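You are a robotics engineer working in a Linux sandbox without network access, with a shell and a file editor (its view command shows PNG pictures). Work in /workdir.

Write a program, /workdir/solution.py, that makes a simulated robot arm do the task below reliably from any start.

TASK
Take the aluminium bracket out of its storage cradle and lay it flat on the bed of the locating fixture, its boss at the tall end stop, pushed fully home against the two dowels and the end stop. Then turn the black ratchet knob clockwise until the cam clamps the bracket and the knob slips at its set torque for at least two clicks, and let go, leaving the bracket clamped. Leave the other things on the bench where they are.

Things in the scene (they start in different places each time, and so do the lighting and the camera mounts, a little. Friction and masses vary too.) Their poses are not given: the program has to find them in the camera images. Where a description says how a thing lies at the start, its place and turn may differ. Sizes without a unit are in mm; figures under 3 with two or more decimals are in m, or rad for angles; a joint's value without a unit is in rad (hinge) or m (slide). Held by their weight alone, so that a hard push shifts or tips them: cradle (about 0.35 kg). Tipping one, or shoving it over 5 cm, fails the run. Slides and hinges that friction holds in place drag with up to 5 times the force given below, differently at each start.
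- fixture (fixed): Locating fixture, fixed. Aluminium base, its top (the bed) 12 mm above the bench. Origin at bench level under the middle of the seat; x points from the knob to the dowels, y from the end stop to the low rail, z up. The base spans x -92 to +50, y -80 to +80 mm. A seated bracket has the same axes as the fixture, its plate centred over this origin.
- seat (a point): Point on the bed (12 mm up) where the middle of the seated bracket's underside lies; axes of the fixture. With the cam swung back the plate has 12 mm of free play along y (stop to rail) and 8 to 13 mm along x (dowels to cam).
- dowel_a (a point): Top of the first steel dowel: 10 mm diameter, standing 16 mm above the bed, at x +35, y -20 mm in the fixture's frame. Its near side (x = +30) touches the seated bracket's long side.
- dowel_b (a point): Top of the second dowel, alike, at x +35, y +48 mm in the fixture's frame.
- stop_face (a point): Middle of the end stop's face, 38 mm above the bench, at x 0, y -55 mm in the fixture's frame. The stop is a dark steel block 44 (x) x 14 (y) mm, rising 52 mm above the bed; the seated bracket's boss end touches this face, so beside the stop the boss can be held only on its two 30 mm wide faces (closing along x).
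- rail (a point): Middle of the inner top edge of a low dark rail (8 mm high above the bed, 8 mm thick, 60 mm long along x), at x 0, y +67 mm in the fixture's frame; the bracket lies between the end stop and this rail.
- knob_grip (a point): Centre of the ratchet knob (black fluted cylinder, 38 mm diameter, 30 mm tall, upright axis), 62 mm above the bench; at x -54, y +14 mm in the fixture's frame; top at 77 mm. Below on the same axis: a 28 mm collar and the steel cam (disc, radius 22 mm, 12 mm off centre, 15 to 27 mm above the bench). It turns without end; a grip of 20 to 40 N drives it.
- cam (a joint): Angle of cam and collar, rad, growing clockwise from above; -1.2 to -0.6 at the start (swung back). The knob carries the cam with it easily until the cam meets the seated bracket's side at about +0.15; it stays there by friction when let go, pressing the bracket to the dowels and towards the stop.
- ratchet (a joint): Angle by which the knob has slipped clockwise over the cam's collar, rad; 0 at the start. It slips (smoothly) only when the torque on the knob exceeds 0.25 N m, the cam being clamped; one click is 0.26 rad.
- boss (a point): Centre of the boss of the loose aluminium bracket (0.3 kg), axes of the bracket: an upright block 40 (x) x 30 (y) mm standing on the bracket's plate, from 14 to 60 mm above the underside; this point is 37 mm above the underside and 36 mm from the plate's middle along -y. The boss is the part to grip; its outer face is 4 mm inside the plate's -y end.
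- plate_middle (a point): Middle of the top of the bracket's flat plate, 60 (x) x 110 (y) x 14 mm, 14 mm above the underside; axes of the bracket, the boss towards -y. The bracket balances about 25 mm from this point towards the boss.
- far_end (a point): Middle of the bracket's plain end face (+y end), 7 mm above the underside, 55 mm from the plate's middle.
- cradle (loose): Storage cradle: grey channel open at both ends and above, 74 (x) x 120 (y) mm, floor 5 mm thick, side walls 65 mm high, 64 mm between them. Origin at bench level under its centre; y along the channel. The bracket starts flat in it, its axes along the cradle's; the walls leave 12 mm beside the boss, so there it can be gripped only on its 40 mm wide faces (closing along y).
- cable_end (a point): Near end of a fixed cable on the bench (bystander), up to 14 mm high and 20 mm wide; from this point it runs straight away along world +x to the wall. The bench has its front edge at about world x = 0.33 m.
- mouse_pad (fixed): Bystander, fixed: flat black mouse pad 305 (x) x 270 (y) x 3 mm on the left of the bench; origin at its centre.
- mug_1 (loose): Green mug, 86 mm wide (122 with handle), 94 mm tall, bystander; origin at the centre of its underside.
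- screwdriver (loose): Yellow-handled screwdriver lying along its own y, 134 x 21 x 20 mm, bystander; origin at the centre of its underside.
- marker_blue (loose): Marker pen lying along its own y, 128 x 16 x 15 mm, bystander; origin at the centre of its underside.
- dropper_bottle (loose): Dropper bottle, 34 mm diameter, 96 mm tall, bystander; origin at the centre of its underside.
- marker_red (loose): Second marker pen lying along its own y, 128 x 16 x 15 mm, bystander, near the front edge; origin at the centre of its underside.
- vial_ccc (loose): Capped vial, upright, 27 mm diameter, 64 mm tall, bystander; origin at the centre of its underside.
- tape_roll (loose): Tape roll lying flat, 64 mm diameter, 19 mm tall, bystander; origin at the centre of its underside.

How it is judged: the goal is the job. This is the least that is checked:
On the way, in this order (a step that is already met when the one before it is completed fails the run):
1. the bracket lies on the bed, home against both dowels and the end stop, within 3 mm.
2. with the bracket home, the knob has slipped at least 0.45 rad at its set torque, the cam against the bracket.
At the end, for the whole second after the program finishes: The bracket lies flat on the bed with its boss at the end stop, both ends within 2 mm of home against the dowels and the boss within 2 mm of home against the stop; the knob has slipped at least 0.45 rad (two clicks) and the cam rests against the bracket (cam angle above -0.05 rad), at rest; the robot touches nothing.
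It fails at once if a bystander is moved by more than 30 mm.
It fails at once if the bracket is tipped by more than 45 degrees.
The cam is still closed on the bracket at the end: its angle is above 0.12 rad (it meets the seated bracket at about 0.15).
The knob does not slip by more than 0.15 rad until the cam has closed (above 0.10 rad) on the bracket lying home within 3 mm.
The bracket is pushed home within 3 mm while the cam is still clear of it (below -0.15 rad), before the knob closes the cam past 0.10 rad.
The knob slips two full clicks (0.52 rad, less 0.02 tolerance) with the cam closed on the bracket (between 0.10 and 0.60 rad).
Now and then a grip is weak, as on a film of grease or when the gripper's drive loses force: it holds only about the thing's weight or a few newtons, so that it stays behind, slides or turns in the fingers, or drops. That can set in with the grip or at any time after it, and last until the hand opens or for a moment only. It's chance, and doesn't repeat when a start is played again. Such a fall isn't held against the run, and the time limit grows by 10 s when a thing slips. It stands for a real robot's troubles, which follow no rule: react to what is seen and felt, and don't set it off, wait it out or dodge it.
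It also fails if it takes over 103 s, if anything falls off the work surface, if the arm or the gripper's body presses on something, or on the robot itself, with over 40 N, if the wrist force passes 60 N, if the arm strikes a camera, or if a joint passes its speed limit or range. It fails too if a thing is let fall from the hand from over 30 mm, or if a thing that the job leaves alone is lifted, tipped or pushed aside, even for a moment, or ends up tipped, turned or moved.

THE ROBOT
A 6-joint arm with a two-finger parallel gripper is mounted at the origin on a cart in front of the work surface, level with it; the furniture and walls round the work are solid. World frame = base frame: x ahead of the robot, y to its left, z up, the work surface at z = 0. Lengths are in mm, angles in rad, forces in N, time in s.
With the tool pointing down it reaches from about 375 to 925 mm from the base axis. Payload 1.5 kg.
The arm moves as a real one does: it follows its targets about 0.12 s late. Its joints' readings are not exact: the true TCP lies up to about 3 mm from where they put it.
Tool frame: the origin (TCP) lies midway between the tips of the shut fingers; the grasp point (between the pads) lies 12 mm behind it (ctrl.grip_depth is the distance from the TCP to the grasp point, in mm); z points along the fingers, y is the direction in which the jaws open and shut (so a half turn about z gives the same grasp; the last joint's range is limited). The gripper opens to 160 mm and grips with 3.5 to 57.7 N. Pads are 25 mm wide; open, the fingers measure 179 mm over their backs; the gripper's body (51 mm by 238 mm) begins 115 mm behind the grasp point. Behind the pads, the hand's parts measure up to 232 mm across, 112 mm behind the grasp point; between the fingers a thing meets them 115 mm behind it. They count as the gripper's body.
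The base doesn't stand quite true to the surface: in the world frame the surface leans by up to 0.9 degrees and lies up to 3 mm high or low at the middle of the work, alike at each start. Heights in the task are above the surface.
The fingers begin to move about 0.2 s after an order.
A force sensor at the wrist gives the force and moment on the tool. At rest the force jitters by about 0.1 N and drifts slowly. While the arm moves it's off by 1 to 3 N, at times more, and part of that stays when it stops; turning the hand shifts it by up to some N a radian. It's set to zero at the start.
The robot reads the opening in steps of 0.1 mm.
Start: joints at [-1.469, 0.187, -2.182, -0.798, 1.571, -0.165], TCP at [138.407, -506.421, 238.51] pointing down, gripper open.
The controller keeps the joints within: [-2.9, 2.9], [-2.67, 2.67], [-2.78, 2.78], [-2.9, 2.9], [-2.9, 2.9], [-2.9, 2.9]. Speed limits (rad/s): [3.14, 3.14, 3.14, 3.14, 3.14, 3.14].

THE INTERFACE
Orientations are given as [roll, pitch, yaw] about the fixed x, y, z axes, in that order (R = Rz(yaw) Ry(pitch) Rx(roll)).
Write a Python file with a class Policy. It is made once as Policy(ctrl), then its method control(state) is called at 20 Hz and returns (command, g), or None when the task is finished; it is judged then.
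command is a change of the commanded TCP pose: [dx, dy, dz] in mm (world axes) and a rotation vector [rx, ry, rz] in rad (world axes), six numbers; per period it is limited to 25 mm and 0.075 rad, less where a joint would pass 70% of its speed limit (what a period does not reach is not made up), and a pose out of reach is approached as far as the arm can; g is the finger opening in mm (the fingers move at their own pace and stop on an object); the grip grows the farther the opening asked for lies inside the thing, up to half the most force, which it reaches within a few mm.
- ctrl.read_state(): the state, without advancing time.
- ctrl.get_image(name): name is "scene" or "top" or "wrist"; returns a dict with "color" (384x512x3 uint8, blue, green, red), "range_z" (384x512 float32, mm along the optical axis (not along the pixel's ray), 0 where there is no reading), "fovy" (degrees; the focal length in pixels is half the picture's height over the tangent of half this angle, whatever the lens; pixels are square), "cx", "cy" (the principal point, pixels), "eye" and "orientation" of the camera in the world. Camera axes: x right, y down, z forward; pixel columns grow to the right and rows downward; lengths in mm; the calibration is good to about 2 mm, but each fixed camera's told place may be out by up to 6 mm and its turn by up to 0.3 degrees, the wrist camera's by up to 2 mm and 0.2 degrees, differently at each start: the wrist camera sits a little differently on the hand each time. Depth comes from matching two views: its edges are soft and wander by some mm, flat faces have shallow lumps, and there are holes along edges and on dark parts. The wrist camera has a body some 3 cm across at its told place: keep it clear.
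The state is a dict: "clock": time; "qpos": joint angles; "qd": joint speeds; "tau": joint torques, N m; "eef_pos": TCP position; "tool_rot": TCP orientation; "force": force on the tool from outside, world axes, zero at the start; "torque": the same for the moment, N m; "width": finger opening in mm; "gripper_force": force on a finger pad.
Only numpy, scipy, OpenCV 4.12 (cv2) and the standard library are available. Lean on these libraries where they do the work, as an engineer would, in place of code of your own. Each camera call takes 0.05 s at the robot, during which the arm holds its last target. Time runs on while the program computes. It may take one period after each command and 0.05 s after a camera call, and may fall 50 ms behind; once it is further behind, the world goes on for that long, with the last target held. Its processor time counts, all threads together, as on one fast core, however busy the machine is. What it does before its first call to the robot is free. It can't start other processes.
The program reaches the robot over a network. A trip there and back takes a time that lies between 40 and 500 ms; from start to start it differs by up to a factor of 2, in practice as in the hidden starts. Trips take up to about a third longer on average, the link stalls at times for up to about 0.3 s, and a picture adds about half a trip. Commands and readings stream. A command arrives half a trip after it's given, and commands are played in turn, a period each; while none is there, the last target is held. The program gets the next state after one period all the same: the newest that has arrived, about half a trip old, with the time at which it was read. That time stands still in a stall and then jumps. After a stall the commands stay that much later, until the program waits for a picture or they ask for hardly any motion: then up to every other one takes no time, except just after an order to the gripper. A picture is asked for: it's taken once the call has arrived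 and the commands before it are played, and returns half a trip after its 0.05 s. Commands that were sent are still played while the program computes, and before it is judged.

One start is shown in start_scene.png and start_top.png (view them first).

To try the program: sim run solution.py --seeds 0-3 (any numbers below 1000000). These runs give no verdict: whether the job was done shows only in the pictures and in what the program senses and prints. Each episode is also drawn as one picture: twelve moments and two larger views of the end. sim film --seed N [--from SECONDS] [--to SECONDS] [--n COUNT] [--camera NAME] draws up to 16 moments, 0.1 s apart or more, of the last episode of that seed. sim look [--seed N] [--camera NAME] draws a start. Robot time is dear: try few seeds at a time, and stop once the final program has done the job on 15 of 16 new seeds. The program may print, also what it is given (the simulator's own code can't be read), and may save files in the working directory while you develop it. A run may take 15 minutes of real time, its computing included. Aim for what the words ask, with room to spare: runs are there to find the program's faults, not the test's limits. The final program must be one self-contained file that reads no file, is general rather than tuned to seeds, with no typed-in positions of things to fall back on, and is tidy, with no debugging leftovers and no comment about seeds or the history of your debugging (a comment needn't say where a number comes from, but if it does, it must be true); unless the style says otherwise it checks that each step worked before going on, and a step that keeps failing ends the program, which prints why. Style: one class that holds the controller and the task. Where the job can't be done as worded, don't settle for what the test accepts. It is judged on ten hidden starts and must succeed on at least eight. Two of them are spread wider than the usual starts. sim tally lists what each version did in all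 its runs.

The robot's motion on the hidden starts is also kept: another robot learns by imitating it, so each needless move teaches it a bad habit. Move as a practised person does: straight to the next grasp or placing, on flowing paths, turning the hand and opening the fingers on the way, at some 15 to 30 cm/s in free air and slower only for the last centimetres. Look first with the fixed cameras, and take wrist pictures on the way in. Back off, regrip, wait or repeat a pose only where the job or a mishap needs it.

View /workdir/start_scene.png

View /workdir/start_top.png

```bash
cd /workdir; ls -la; sim --help; sim run --help; sim look --help; sim film --help; nproc; python3 -V
```

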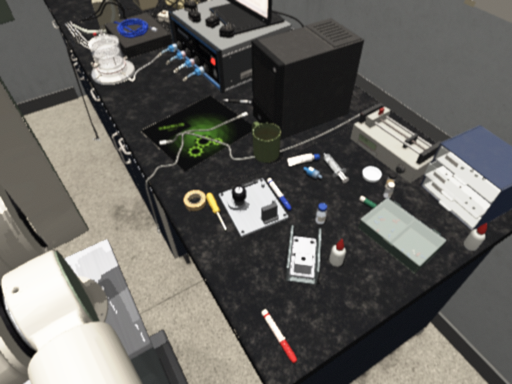

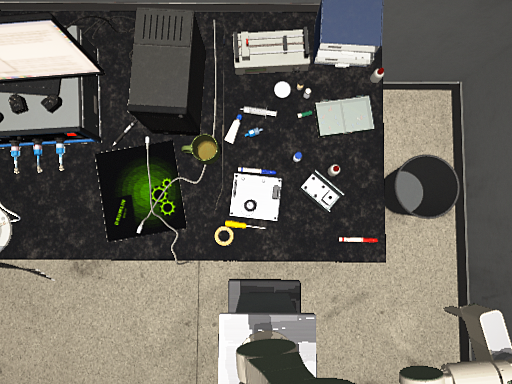

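```text
total 628
drwxr-xr-x  3 agent agent   4096 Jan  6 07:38 .
drwxr-xr-x 23 root  root    4096 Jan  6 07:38 ..
drwxr-xr-x  2 agent agent   4096 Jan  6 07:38 pics
-rw-r--r--  1 agent agent 285167 Jan  1  1970 start_scene.png
-rw-r--r--  1 agent agent 340874 Jan  1  1970 start_top.png
usage: sim [-h] {run,look,film,tally} ...

positional arguments:
  {run,look,film,tally}

options:
  -h, --help            show this help message and exit
usage: sim run [-h] [--seeds SEEDS] [--film] program

positional arguments:
  program

options:
  -h, --help     show this help message and exit
  --seeds SEEDS
  --film
usage: sim look [-h] [--seed SEED] [--camera CAMERA]

options:
  -h, --help       show this help message and exit
  --seed SEED
  --camera CAMERA
usage: sim film [-h] [--seed SEED] [--from START] [--to STOP] [--n N]
                [--camera CAMERA]

options:
  -h, --help       show this help message and exit
  --seed SEED
  --from START
  --to STOP
  --n N
  --camera CAMERA
4
Python 3.13.15
```

```bash
cd /workdir; mkdir -p d; cat > grab.py <<'E'
import numpy as np, pickle, time, os
class Policy:
    def __init__(s, ctrl):
        s.c=ctrl
        print([a for a in dir(ctrl) if not a.startswith('_')], ctrl.grip_depth)
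    def control(s, st):
        d={n:s.c.get_image(n) for n in ('scene','top','wrist')}
        d['st']=st
        print(st)
        for n in ('scene','top','wrist'):
            print(n,{k:v for k,v in d[n].items() if k not in('color','range_z')})
        k=len([f for f in os.listdir('/workdir/d') if f.startswith('g')])
        pickle.dump(d,open('/workdir/d/g%d_%d.pkl'%(k,os.getpid()),'wb'))
        return None
E
sim run grab.py --seeds 0-7; ls d pics
```

```text
seed 0: ran (1.96 s)
  peaks (forces smoothed over 0.04 s; joint_speed as a share of its limit): {'wrist_N': 0.13, 'joint_speed': 0.0}
  printed:
    ['MotionError', 'get_image', 'grip_depth', 'read_state'] 11.5
    {'clock': 0.0, 'qpos': array([-1.46909189,  0.18706466, -2.18971217, -0.79188371,  1.5709615 ,
           -0.165205  ]), 'qd': array([ 0.00023801,  0.00016379, -0.00179085, -0.0006201 , -0.00114471,
            0.00029831]), 'tau': array([-4.22383967e-01, -3.44997627e+01,  1.97458092e+01, -4.99861411e+00,
           -3.94863502e-02,  1.64232109e-03]), 'eef_pos': array([ 137.91096081, -500.57387933,  233.70049716]), 'tool_rot': array([-3.1391113 ,  0.01387768, -1.30387083]), 'force': array([0., 0., 0.]), 'torque': array([-7.85358480e-05, -1.10502447e-03,  6.68440795e-04]), 'gripper_force': 0.0, 'width': 160.00799999999998}
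    scene {'fovy': 53.83483780690598, 'cx': 253.40700968537627, 'cy': 186.00199581578704, 'eye': array([ 176.38509655, -566.99878036,  828.36541159]), 'orientation': array([-2.4060812 ,  0.01484482, -0.54202866])}
    top {'fovy': 49.3389693578191, 'cx': 255.66108910714297, 'cy': 189.21495093354218, 'eye': array([ 430.2254294 ,   54.06329221, 1377.89082236]), 'orientation': array([-3.05066644e+00,  2.61351822e-03, -1.56811132e+00])}
    wrist {'fovy': 61.21587338287385, 'cx': 253.2434509499715, 'cy': 192.74386784882552, 'eye': array([ 174.87828624, -568.67884085,  432.13883942]), 'orientation': array([ 2.89689133e+00,  1.88215368e-03, -2.87350713e+00])}
seed 1: ran (2.1 s)
  peaks (forces smoothed over 0.04 s; joint_speed as a share of its limit): {'wrist_N': 0.13, 'joint_speed': 0.0}
  printed:
    ['MotionError', 'get_image', 'grip_depth', 'read_state'] 11.5
    {'clock': 0.0, 'qpos': array([-1.46908957,  0.18706679, -2.1897154 , -0.79188602,  1.57096216,
           -0.16519887]), 'qd': array([-0.0004401 ,  0.0006418 , -0.00164622, -0.0002528 ,  0.00074223,
            0.00115392]), 'tau': array([-4.21550537e-01, -3.45048024e+01,  1.97477114e+01, -4.99804336e+00,
           -3.52393763e-02,  3.68399672e-03]), 'eef_pos': array([ 137.91217264, -500.57228643,  233.69847416]), 'tool_rot': array([-3.13911023,  0.0138806 , -1.30387464]), 'force': array([0., 0., 0.]), 'torque': array([0.01280786, 0.00853808, 0.00482614]), 'gripper_force': 0.0, 'width': 160.00799999999998}
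    scene {'fovy': 53.83483780690598, 'cx': 253.40700968537627, 'cy': 186.00199581578704, 'eye': array([ 192.52233516, -548.62593259,  831.30805524]), 'orientation': array([-2.39819671, -0.00608077, -0.54234644])}
    top {'fovy': 49.3389693578191, 'cx': 255.66108910714297, 'cy': 189.21495093354218, 'eye': array([ 430.05606399,   43.39195976, 1373.35905672]), 'orientation': array([-3.07525886e+00, -9.96560802e-04, -1.59013048e+00])}
    wrist {'fovy': 61.21587338287385, 'cx': 253.2434509499715, 'cy': 192.74386784882552, 'eye': array([ 174.87747354, -568.67960076,  432.14014252]), 'orientation': array([ 2.89689543e+00,  1.88247697e-03, -2.87350613e+00])}
seed 2: ran (2.12 s)
  peaks (forces smoothed over 0.04 s; joint_speed as a share of its limit): {'wrist_N': 0.13, 'joint_speed': 0.0}
  printed:
    ['MotionError', 'get_image', 'grip_depth', 'read_state'] 11.5
    {'clock': 0.0, 'qpos': array([-1.46908645,  0.18706687, -2.18971391, -0.79188393,  1.57095964,
           -0.16519701]), 'qd': array([-5.62378067e-04,  2.95743860e-05, -1.85287352e-04,  1.41810896e-04,
            2.67093230e-04, -4.22720371e-04]), 'tau': array([-4.22370160e-01, -3.45081902e+01,  1.97456590e+01, -4.99869073e+00,
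           -3.91376167e-02, -2.66344299e-03]), 'eef_pos': array([ 137.91306295, -500.57210949,  233.69865658]), 'tool_rot': array([-3.13911264,  0.01388169, -1.30387338]), 'force': array([0., 0., 0.]), 'torque': array([-0.00019662,  0.0018607 ,  0.00140314]), 'gripper_force': 0.0, 'width': 160.00799999999998}
    scene {'fovy': 53.83483780690598, 'cx': 253.40700968537627, 'cy': 186.00199581578704, 'eye': array([ 171.61679273, -567.33534072,  836.89929126]), 'orientation': array([-2.40965606, -0.01112281, -0.53032458])}
    top {'fovy': 49.3389693578191, 'cx': 255.66108910714297, 'cy': 189.21495093354218, 'eye': array([ 415.98077378,   35.74446191, 1402.0278324 ]), 'orientation': array([-3.05368102,  0.00974534, -1.60009974])}
    wrist {'fovy': 61.21587338287385, 'cx': 253.2434509499715, 'cy': 192.74386784882552, 'eye': array([ 174.87662091, -568.68182215,  432.13993739]), 'orientation': array([ 2.89689743e+00,  1.88021455e-03, -2.87350791e+00])}
seed 3: ran (2.06 s)
  peaks (forces smoothed over 0.04 s; joint_speed as a share of its limit): {'wrist_N': 0.13, 'joint_speed': 0.0}
  printed:
    ['MotionError', 'get_image', 'grip_depth', 'read_state'] 11.5
    {'clock': 0.0, 'qpos': array([-1.4690887 ,  0.18706645, -2.18971622, -0.79188419,  1.57096528,
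           -0.16520009]), 'qd': array([-0.00072387,  0.00095889, -0.00070155,  0.00033701, -0.00052079,
           -0.00019244]), 'tau': array([-4.25586861e-01, -3.45138820e+01,  1.97447932e+01, -4.99437894e+00,
           -3.73240122e-02, -4.46144218e-04]), 'eef_pos': array([ 137.91337197, -500.57118312,  233.69791925]), 'tool_rot': array([-3.13910676,  0.01388237, -1.30387254]), 'force': array([0., 0., 0.]), 'torque': array([-0.01008292,  0.00157926,  0.00768646]), 'gripper_force': 0.0, 'width': 160.00799999999998}
    scene {'fovy': 53.83483780690598, 'cx': 253.40700968537627, 'cy': 186.00199581578704, 'eye': array([ 181.11731705, -555.67778077,  841.32812856]), 'orientation': array([-2.39980913, -0.02749891, -0.49308489])}
    top {'fovy': 49.3389693578191, 'cx': 255.66108910714297, 'cy': 189.21495093354218, 'eye': array([ 431.29133003,   35.33967082, 1397.12738227]), 'orientation': array([-3.06761236,  0.00774722, -1.583235  ])}
    wrist {'fovy': 61.21587338287385, 'cx': 253.2434509499715, 'cy': 192.74386784882552, 'eye': array([ 174.87786755, -568.67957534,  432.13962   ]), 'orientation': array([ 2.89689373e+00,  1.88203473e-03, -2.87350735e+00])}
seed 4: ran (1.97 s)
  peaks (forces smoothed over 0.04 s; joint_speed as a share of its limit): {'wrist_N': 0.13, 'joint_speed': 0.0}
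  printed:
    ['MotionError', 'get_image', 'grip_depth', 'read_state'] 11.5
    {'clock': 0.0, 'qpos': array([-1.46908902,  0.18706689, -2.18971456, -0.79188233,  1.57096264,
           -0.16520025]), 'qd': array([-0.00035952,  0.00070115, -0.00108777, -0.00064969, -0.00077967,
            0.00053157]), 'tau': array([-4.23040415e-01, -3.45111722e+01,  1.97447760e+01, -4.99716663e+00,
           -4.25747138e-02, -1.99812665e-03]), 'eef_pos': array([ 137.91251749, -500.5715992 ,  233.69804014]), 'tool_rot': array([-3.13910925,  0.01388342, -1.30387271]), 'force': array([0., 0., 0.]), 'torque': array([ 0.00178863, -0.00334533,  0.01565453]), 'gripper_force': 0.0, 'width': 160.00799999999998}
    scene {'fovy': 53.83483780690598, 'cx': 253.40700968537627, 'cy': 186.00199581578704, 'eye': array([ 187.4663203 , -544.9174013 ,  852.91959232]), 'orientation': array([-2.43155365, -0.01024396, -0.53803152])}
    top {'fovy': 49.3389693578191, 'cx': 255.66108910714297, 'cy': 189.21495093354218, 'eye': array([ 432.28708483,   41.61318299, 1369.97584334]), 'orientation': array([-3.04851726e+00, -1.29348500e-03, -1.60374199e+00])}
    wrist {'fovy': 61.21587338287385, 'cx': 253.2434509499715, 'cy': 192.74386784882552, 'eye': array([ 174.87651519, -568.67887901,  432.13846769]), 'orientation': array([ 2.89689133e+00,  1.88215368e-03, -2.87350713e+00])}
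seed 5: ran (2.02 s)
  peaks (forces smoothed over 0.04 s; joint_speed as a share of its limit): {'wrist_N': 0.13, 'joint_speed': 0.0}
  printed:
    ['MotionError', 'get_image', 'grip_depth', 'read_state'] 11.5
    {'clock': 0.0, 'qpos': array([-1.46908852,  0.18706443, -2.18971517, -0.79188773,  1.57096308,
           -0.16520316]), 'qd': array([ 1.41084766e-05,  1.50383827e-03, -1.28692293e-03, -1.08719759e-03,
           -2.48576771e-05,  2.82894062e-04]), 'tau': array([-4.22660259e-01, -3.45182161e+01,  1.97409265e+01, -4.99539523e+00,
           -4.36062315e-02,  1.89429306e-03]), 'eef_pos': array([ 137.91303546, -500.57295785,  233.70013018]), 'tool_rot': array([-3.13910997,  0.01387619, -1.30386931]), 'force': array([0., 0., 0.]), 'torque': array([-0.01506578, -0.0052988 , -0.00128532]), 'gripper_force': 0.0, 'width': 160.00799999999998}
    scene {'fovy': 53.83483780690598, 'cx': 253.40700968537627, 'cy': 186.00199581578704, 'eye': array([ 183.27134285, -539.34484628,  829.83377779]), 'orientation': array([-2.38565086e+00,  1.76425699e-03, -5.66545236e-01])}
    top {'fovy': 49.3389693578191, 'cx': 255.66108910714297, 'cy': 189.21495093354218, 'eye': array([ 406.34591078,   41.67014677, 1399.67364924]), 'orientation': array([-3.04260912e+00,  2.31593881e-03, -1.59064720e+00])}
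    wrist {'fovy': 61.21587338287385, 'cx': 253.2434509499715, 'cy': 192.74386784882552, 'eye': array([ 174.87736027, -568.68074115,  432.13783932]), 'orientation': array([ 2.89689192e+00,  1.88147486e-03, -2.87350820e+00])}
seed 6: ran (2.07 s)
  peaks (forces smoothed over 0.04 s; joint_speed as a share of its limit): {'wrist_N': 0.13, 'joint_speed': 0.0}
  printed:
    ['MotionError', 'get_image', 'grip_depth', 'read_state'] 11.5
    {'clock': 0.0, 'qpos': array([-1.4690921 ,  0.18706405, -2.18971525, -0.79188519,  1.57095887,
           -0.16519741]), 'qd': array([-0.00078245,  0.00131438, -0.00073662, -0.00072712, -0.00064122,
            0.00060472]), 'tau': array([-4.24235509e-01, -3.45115778e+01,  1.97454048e+01, -4.99356499e+00,
           -3.54594522e-02,  1.82356773e-03]), 'eef_pos': array([ 137.91002014, -500.57286246,  233.69977389]), 'tool_rot': array([-3.13911384,  0.01387911, -1.30387863]), 'force': array([0., 0., 0.]), 'torque': array([ 0.00186343, -0.01008226,  0.00695209]), 'gripper_force': 0.0, 'width': 160.00799999999998}
    scene {'fovy': 53.83483780690598, 'cx': 253.40700968537627, 'cy': 186.00199581578704, 'eye': array([ 193.80343234, -539.23513996,  854.04563049]), 'orientation': array([-2.41343753,  0.00438369, -0.54813691])}
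    top {'fovy': 49.3389693578191, 'cx': 255.66108910714297, 'cy': 189.21495093354218, 'eye': array([ 414.11504481,   22.94262561, 1400.58560612]), 'orientation': array([-3.05596169,  0.00684617, -1.54686879])}
    wrist {'fovy': 61.21587338287385, 'cx': 253.2434509499715, 'cy': 192.74386784882552, 'eye': array([ 174.87580814, -568.67974942,  432.13784366]), 'orientation': array([ 2.89689003e+00,  1.88080754e-03, -2.87350942e+00])}
seed 7: ran (1.95 s)
  peaks (forces smoothed over 0.04 s; joint_speed as a share of its limit): {'wrist_N': 0.13, 'joint_speed': 0.0}
  printed:
    ['MotionError', 'get_image', 'grip_depth', 'read_state'] 11.5
    {'clock': 0.0, 'qpos': array([-1.46909125,  0.18706697, -2.18971574, -0.79188862,  1.57096266,
           -0.16520241]), 'qd': array([-0.00064337,  0.00050599, -0.00075705, -0.00012368,  0.00048602,
           -0.00026851]), 'tau': array([-4.23140210e-01, -3.45072447e+01,  1.97422896e+01, -4.98989974e+00,
           -4.20824940e-02, -5.23980685e-03]), 'eef_pos': array([ 137.91152388, -500.57302605,  233.69876071]), 'tool_rot': array([-3.13911003,  0.01387846, -1.30387278]), 'force': array([0., 0., 0.]), 'torque': array([ 0.01188118, -0.00414128, -0.01096994]), 'gripper_force': 0.0, 'width': 160.00799999999998}
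    scene {'fovy': 53.83483780690598, 'cx': 253.40700968537627, 'cy': 186.00199581578704, 'eye': array([ 162.49231829, -560.31706849,  825.17973562]), 'orientation': array([-2.38068055,  0.00333757, -0.58213697])}
    top {'fovy': 49.3389693578191, 'cx': 255.66108910714297, 'cy': 189.21495093354218, 'eye': array([ 431.41527961,   52.33147242, 1370.13456798]), 'orientation': array([-3.06848045, -0.02191987, -1.58688294])}
    wrist {'fovy': 61.21587338287385, 'cx': 253.2434509499715, 'cy': 192.74386784882552, 'eye': array([ 174.87679982, -568.67849505,  432.14076824]), 'orientation': array([ 2.89689615e+00,  1.88386549e-03, -2.87350516e+00])}
8 run
d:
g0_864.pkl
g1_863.pkl
g2_859.pkl
g3_865.pkl
g4_896.pkl
g5_899.pkl
g6_905.pkl
g7_902.pkl

pics:
```

```bash
cd /workdir; cat > v.py <<'E'
import numpy as np, pickle, glob, cv2
from scipy.spatial.transform import Rotation as R
def cloud(im):
    z=im['range_z'].astype(float);h,w=z.shape
    f=h/2/np.tan(np.radians(im['fovy'])/2)
    u,v=np.meshgrid(np.arange(w),np.arange(h))
    P=np.stack([(u-im['cx'])/f*z,(v-im['cy'])/f*z,z],-1)
    return P@R.from_euler('xyz',im['orientation']).as_matrix().T+im['eye'], z>0
def hm(im,lo=-10,hi=100):
    P,ok=cloud(im)
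    c=cv2.applyColorMap(np.clip((P[...,2]-lo)/(hi-lo)*255,0,255).astype('uint8'),cv2.COLORMAP_TURBO);c[~ok]=0
    return c
if __name__=='__main__':
    D=[pickle.load(open(f,'rb')) for f in sorted(glob.glob('d/g*'))]
    for n,sl in (('top',(slice(110,270),slice(180,400))),('scene',(slice(130,330),slice(150,400)))):
        rows=[np.hstack([d[n]['color'][sl],hm(d[n])[sl]]) for d in D]
        cv2.imwrite(n+'.png',cv2.resize(np.vstack([np.hstack(rows[i:i+2]) for i in range(0,8,2)]),None,fx=2,fy=2,interpolation=cv2.INTER_CUBIC))
    cv2.imwrite('w.png',np.hstack([D[0]['wrist']['color'],hm(D[0]['wrist'],-100,400)]))
    d=D[0];Rt=R.from_euler('xyz',d['st']['tool_rot']);
    print(Rt.inv().apply(d['wrist']['eye']-d['st']['eef_pos']),(Rt.inv()*R.from_euler('xyz',d['wrist']['orientation'])).as_matrix())
E
python3 v.py
```

View /workdir/top.png

View /workdir/scene.png

View /workdir/w.png

```text
[  72.68554613  -18.18427184 -199.42498125] [[ 1.18778114e-03 -9.73479415e-01 -2.28771540e-01]
 [ 9.99999105e-01  1.01533248e-03  8.71501769e-04]
 [-6.16109857e-04 -2.28772370e-01  9.73479750e-01]]
```

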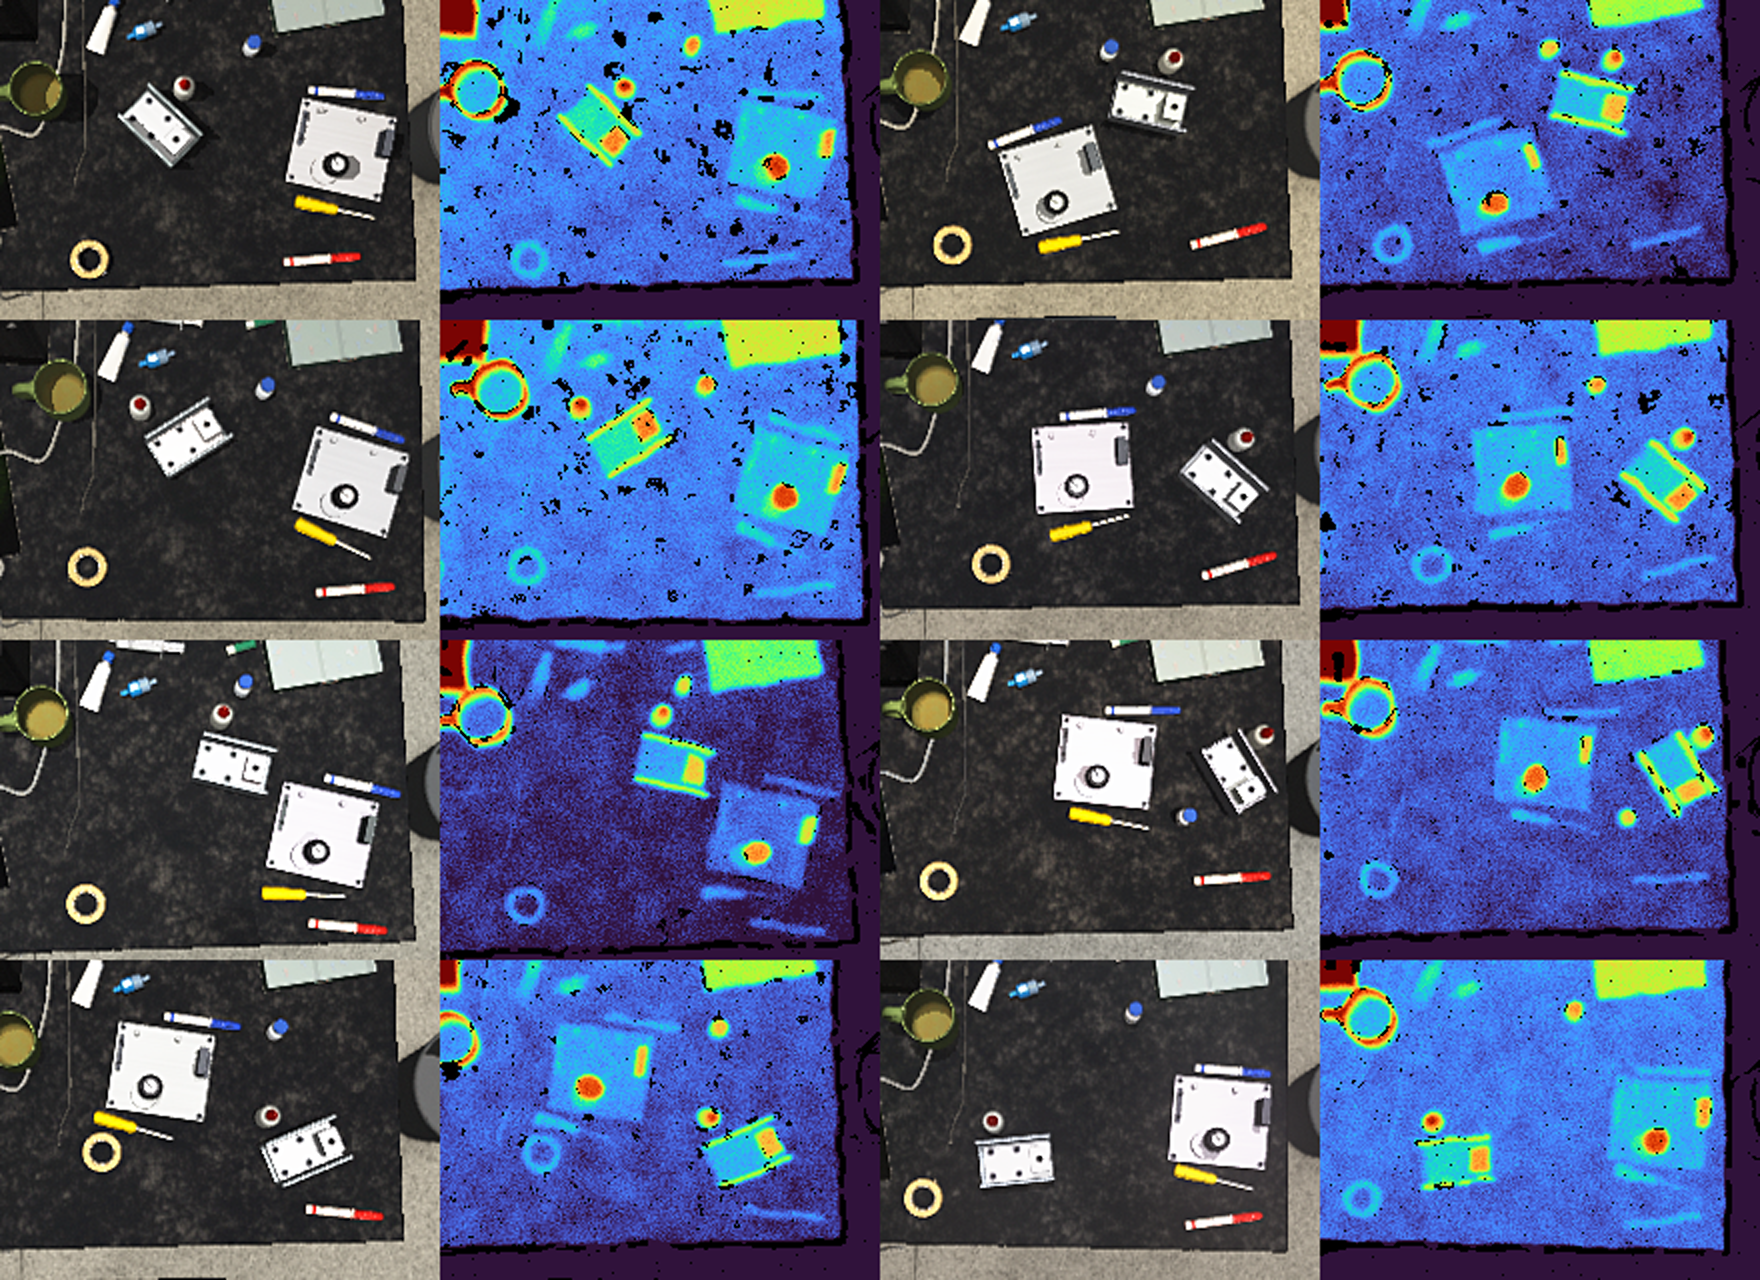

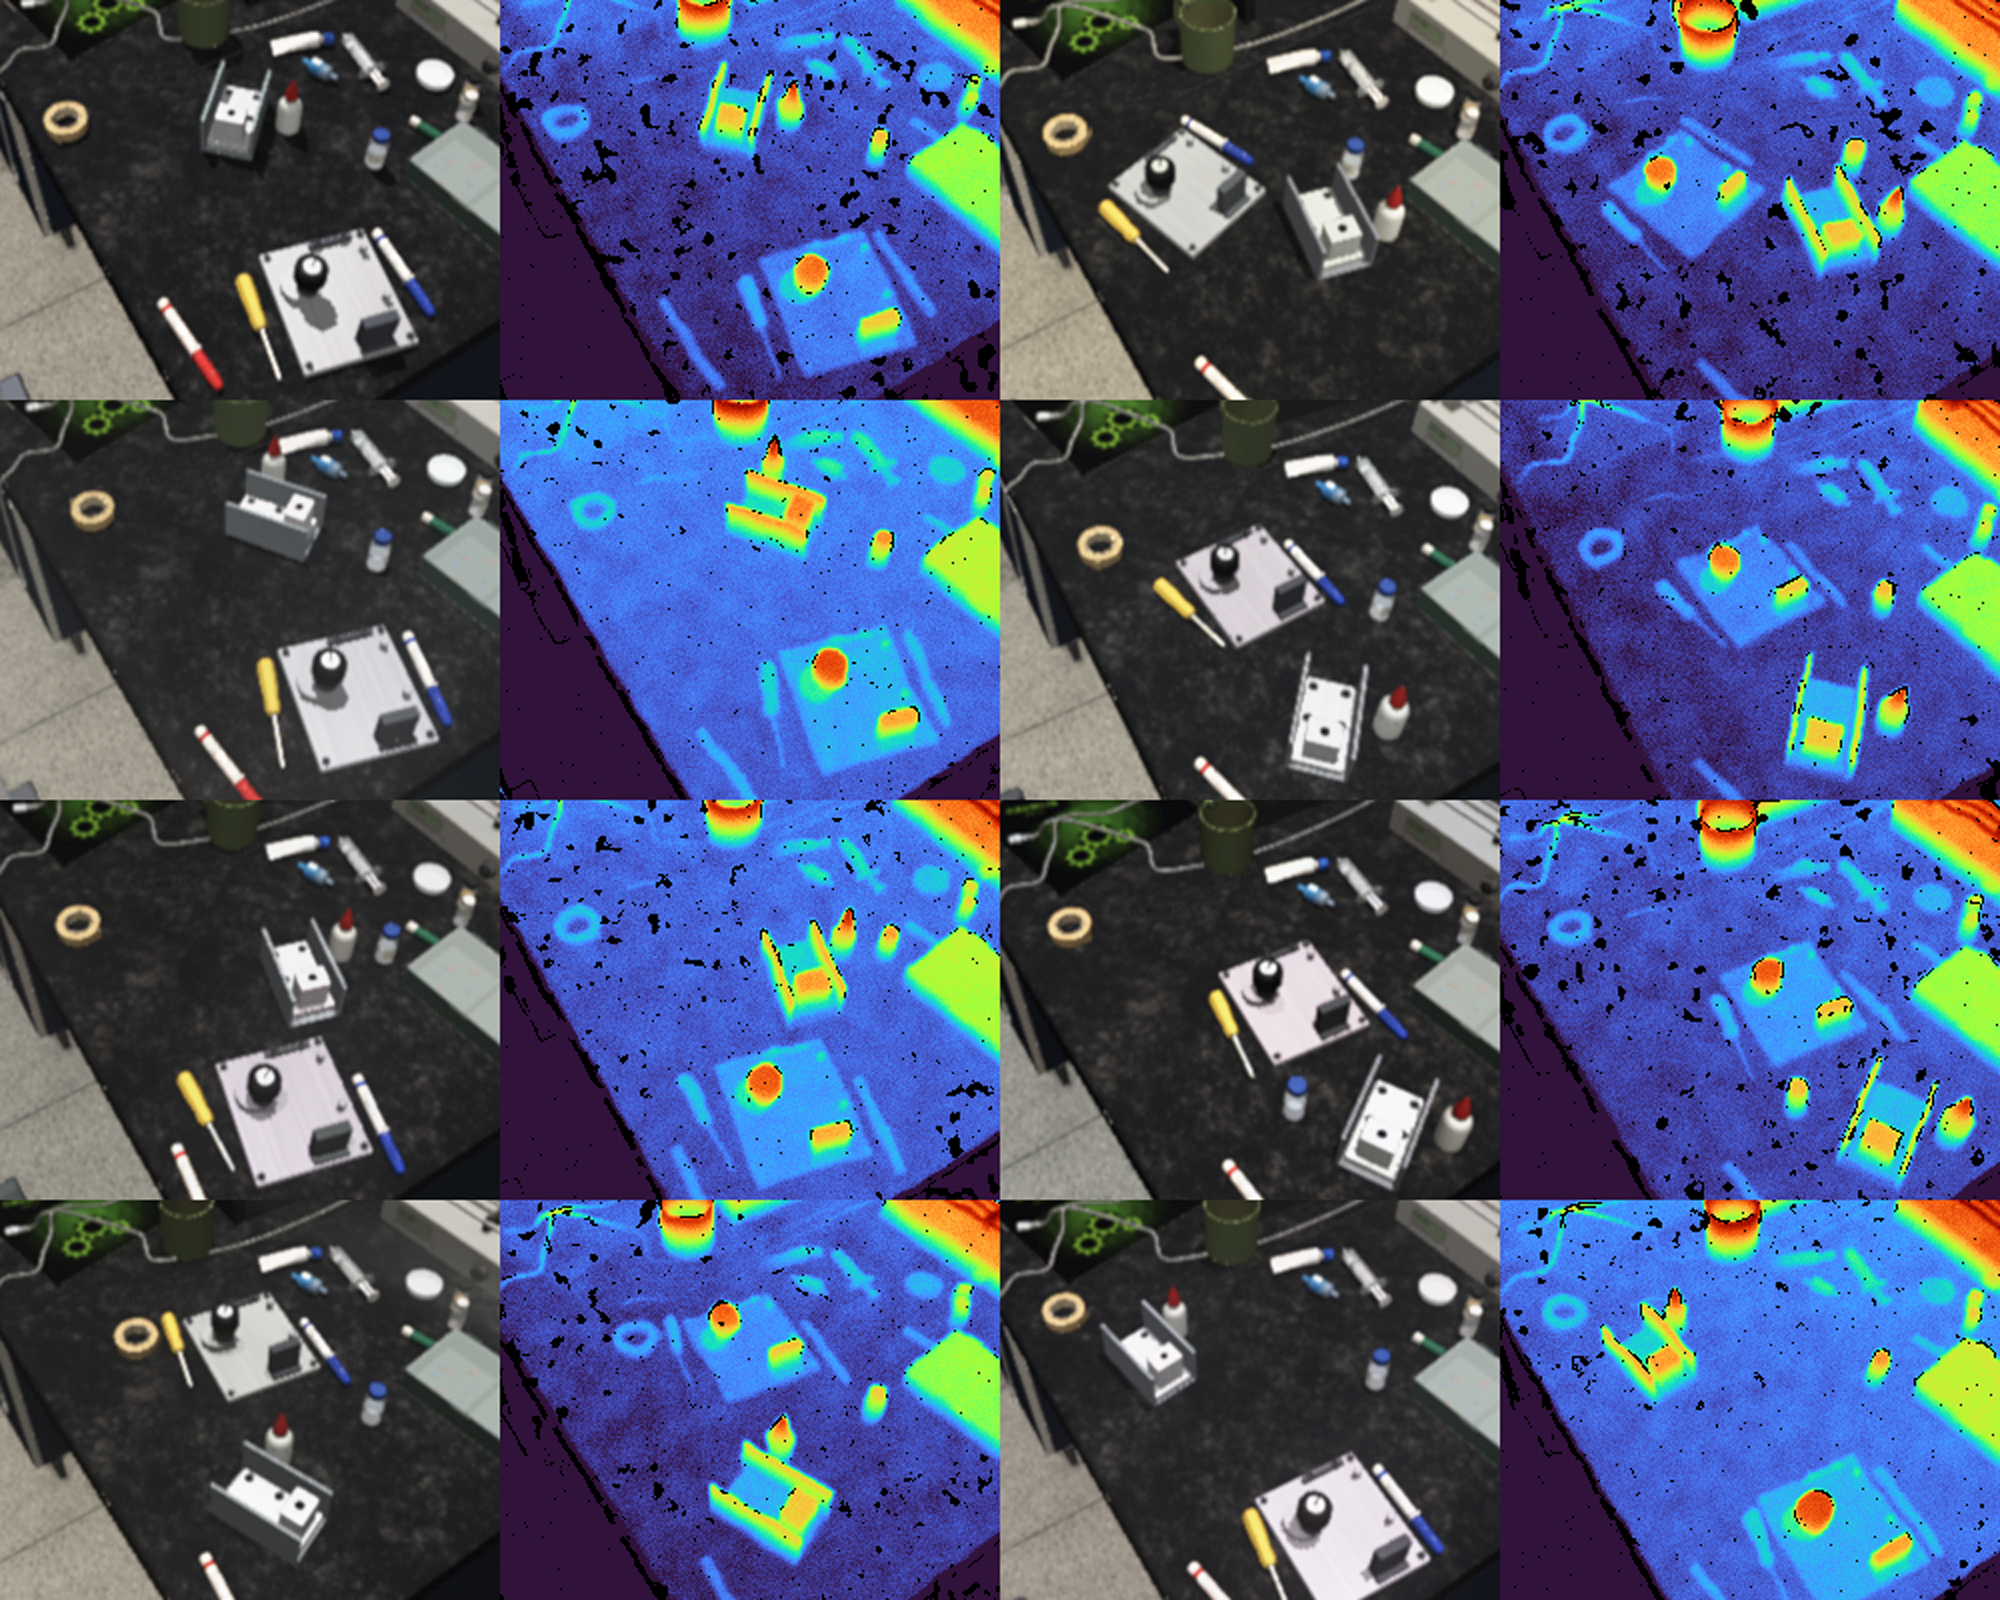

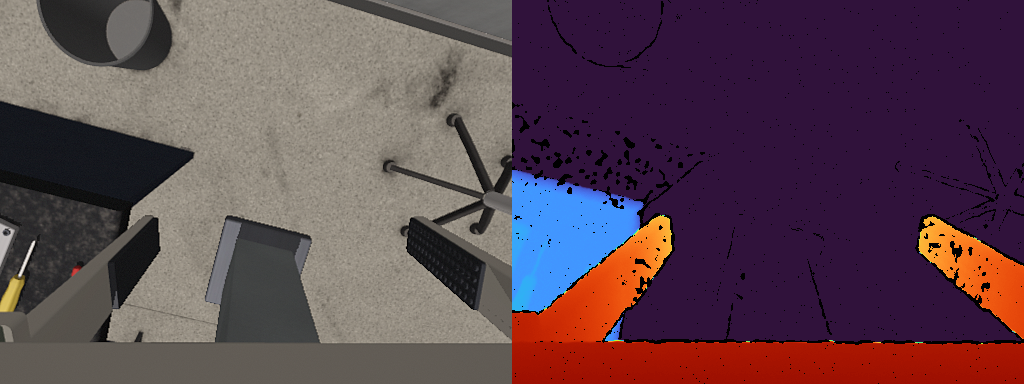

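```bash
cd /workdir; cat > co.py <<'E'
import numpy as np, cv2, pickle, glob, time
from v import cloud
CELL=3.; X0,Y0,NX,NY=300.,-600.,190,400
def fit_plane(P):
    P=P[np.abs(P[:,2])<25][::7]
    c=np.array([0,0,np.median(P[:,2])]);A=np.c_[P[:,:2],np.ones(len(P))]
    for tol in (10,6,4,3):
        k=np.abs(A@c-P[:,2])<tol
        c=np.linalg.lstsq(A[k],P[k,2],rcond=None)[0]
    return c
def hmap(im):
    P,ok=cloud(im);P=P[ok];g=im['color'].min(2)[ok]
    i=((P[:,0]-X0)/CELL).round().astype(int);j=((P[:,1]-Y0)/CELL).round().astype(int)
    k=(i>=0)&(i<NX)&(j>=0)&(j<NY);P,i,j,g=P[k],i[k],j[k],g[k]
    c=fit_plane(P);h=P[:,2]-P[:,:2]@c[:2]-c[2]
    H=np.full((NX,NY),-99.,'f4');o=np.argsort(h);H[i[o],j[o]]=h[o]
    e=H==-99
    H[e]=cv2.dilate(H,np.ones((3,3)))[e]
    return np.clip(H,0,90),c
FIX=[(-92,50,-80,80,12),(-22,22,-69,-55,64),(-30,30,67,75,20)]
CR=[(-37,37,-60,60,5),(-30,30,-55,55,19),(-20,20,-51,-21,65),(-37,-32,-60,60,65),(32,37,-60,60,65)]
def templ(boxes,discs,yaw,n):
    a=np.arange(-2*n,2*n+1)*CELL/2;X,Y=np.meshgrid(a,a,indexing='ij')
    x=np.cos(yaw)*X+np.sin(yaw)*Y;y=-np.sin(yaw)*X+np.cos(yaw)*Y
    T=np.zeros(X.shape,'f4')
    for x0,x1,y0,y1,h in boxes:T[(x>x0)&(x<x1)&(y>y0)&(y<y1)]=h
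    for a,b,r,h in discs:T[np.hypot(x-a,y-b)<r]=h
    M=cv2.dilate((T>0).astype('u1'),cv2.getStructuringElement(cv2.MORPH_ELLIPSE,(11,11)))
    return cv2.GaussianBlur(T,(0,0),1.5)[::2,::2].copy(),M[::2,::2].astype('f4')
def find(H,boxes,discs,n):
    out=[]
    Hp=cv2.copyMakeBorder(H,n,n,n,n,cv2.BORDER_CONSTANT,value=0)
    for yaw in np.radians(np.arange(-180,180,5)):
        T,M=templ(boxes,discs,yaw,n)
        S=(cv2.matchTemplate(Hp*Hp,M,cv2.TM_CCORR)-2*cv2.matchTemplate(Hp,T*M,cv2.TM_CCORR))/(T*T*M).sum()+1
        i,j=np.unravel_index(S.argmin(),S.shape);out.append((S[i,j],X0+i*CELL,Y0+j*CELL,yaw))
    out.sort();b=out[0]
    alt=[o for o in out if np.hypot(o[1]-b[1],o[2]-b[2])>40 or abs((o[3]-b[3]+np.pi)%(2*np.pi)-np.pi)>.5][0]
    return np.round(b,3),np.round(alt,2)
if __name__=='__main__':
  np.set_printoptions(suppress=True)
  for f in sorted(glob.glob('d/g*')):
    d=pickle.load(open(f,'rb'));t=time.process_time()
    H,c=hmap(d['top']);print(f,c,hmap(d['scene'])[1])
    print(find(H,FIX,[(-54,14,19,77)],44),find(H,CR,[],28),time.process_time()-t)
E
python3 co.py
```

```text
d/g0_864.pkl [ 0.01398523  0.00820731 -0.21270187] [  0.01545248   0.01020702 -10.10684133]
(array([   0.188,  564.   , -276.   ,   -0.175]), array([   0.31,  549.  , -207.  ,    1.13])) (array([  0.242, 591.   ,  33.   ,  -0.785]), array([   0.25,  564.  , -306.  ,   -0.44])) 0.5319927
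d/g1_863.pkl [ 0.01154771  0.00923657 -6.06656911] [ 0.01278305  0.0089176  -9.41767474]
(array([  0.11 , 504.   ,   3.   ,   0.262]), array([  0.28, 462.  ,  57.  ,   1.57])) (array([  0.237, 471.   ,  30.   ,  -0.785]), array([  0.25, 480.  ,  12.  ,  -1.4 ])) 0.3733955
d/g2_859.pkl [0.01249216 0.00592555 1.4557153 ] [0.00953489 0.01053482 1.08650763]
(array([   0.168,  570.   , -273.   ,   -0.262]), array([   0.31,  561.  , -207.  ,    1.05])) (array([  0.229, 618.   ,   0.   ,   0.611]), array([   0.27,  579.  , -309.  ,   -0.79])) 0.37277516999999993
d/g3_865.pkl [ 0.01148966  0.00243457 -1.62970137] [  0.01480209   0.00260416 -10.83286806]
(array([  0.137, 573.   , -36.   ,   0.087]), array([  0.29, 543.  ,  24.  ,   1.4 ])) (array([  0.267, 543.   ,  -3.   ,  -0.785]), array([  0.29, 555.  , -24.  ,  -1.48])) 0.37265256000000013
d/g4_896.pkl [  0.00955648   0.00689674 -10.94807303] [ 0.01094811  0.0052161  -3.14341823]
(array([   0.172,  513.   , -249.   ,   -0.262]), array([   0.29,  504.  , -183.  ,    1.05])) (array([   0.229,  522.   , -285.   ,   -0.785]), array([   0.25,  498.  , -216.  ,   -1.4 ])) 0.37427476000000004
d/g5_899.pkl [ 0.01097584  0.00651133 -5.59770323] [ 0.01215295  0.00438775 -6.77357222]
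(array([  0.159, 627.   , -84.   ,  -0.175]), array([  0.3 , 606.  , -15.  ,   1.22])) (array([  0.278, 597.   , -36.   ,  -0.785]), array([   0.28,  630.  , -111.  ,   -0.26])) 0.36987492999999994
d/g6_905.pkl [ 0.01782838  0.00776987 -8.69577904] [ 0.01257196  0.00751712 -8.9676191 ]
(array([  0.148, 630.   ,   3.   ,  -0.175]), array([  0.32, 600.  ,  75.  ,   1.4 ])) (array([   0.242,  474.   , -228.   ,    0.436]), array([  0.3, 612. ,  30. ,  -1.4])) 0.3757658799999999
d/g7_902.pkl [ 0.01294092  0.00252875 -0.76276816] [ 0.01474867  0.00610322 -2.83648778]
(array([   0.186,  555.   , -279.   ,   -0.087]), array([   0.29,  528.  , -213.  ,    1.31])) (array([  0.124, 462.   ,  57.   ,   0.175]), array([   0.27,  534.  , -249.  ,   -1.22])) 0.3707175290000002
```

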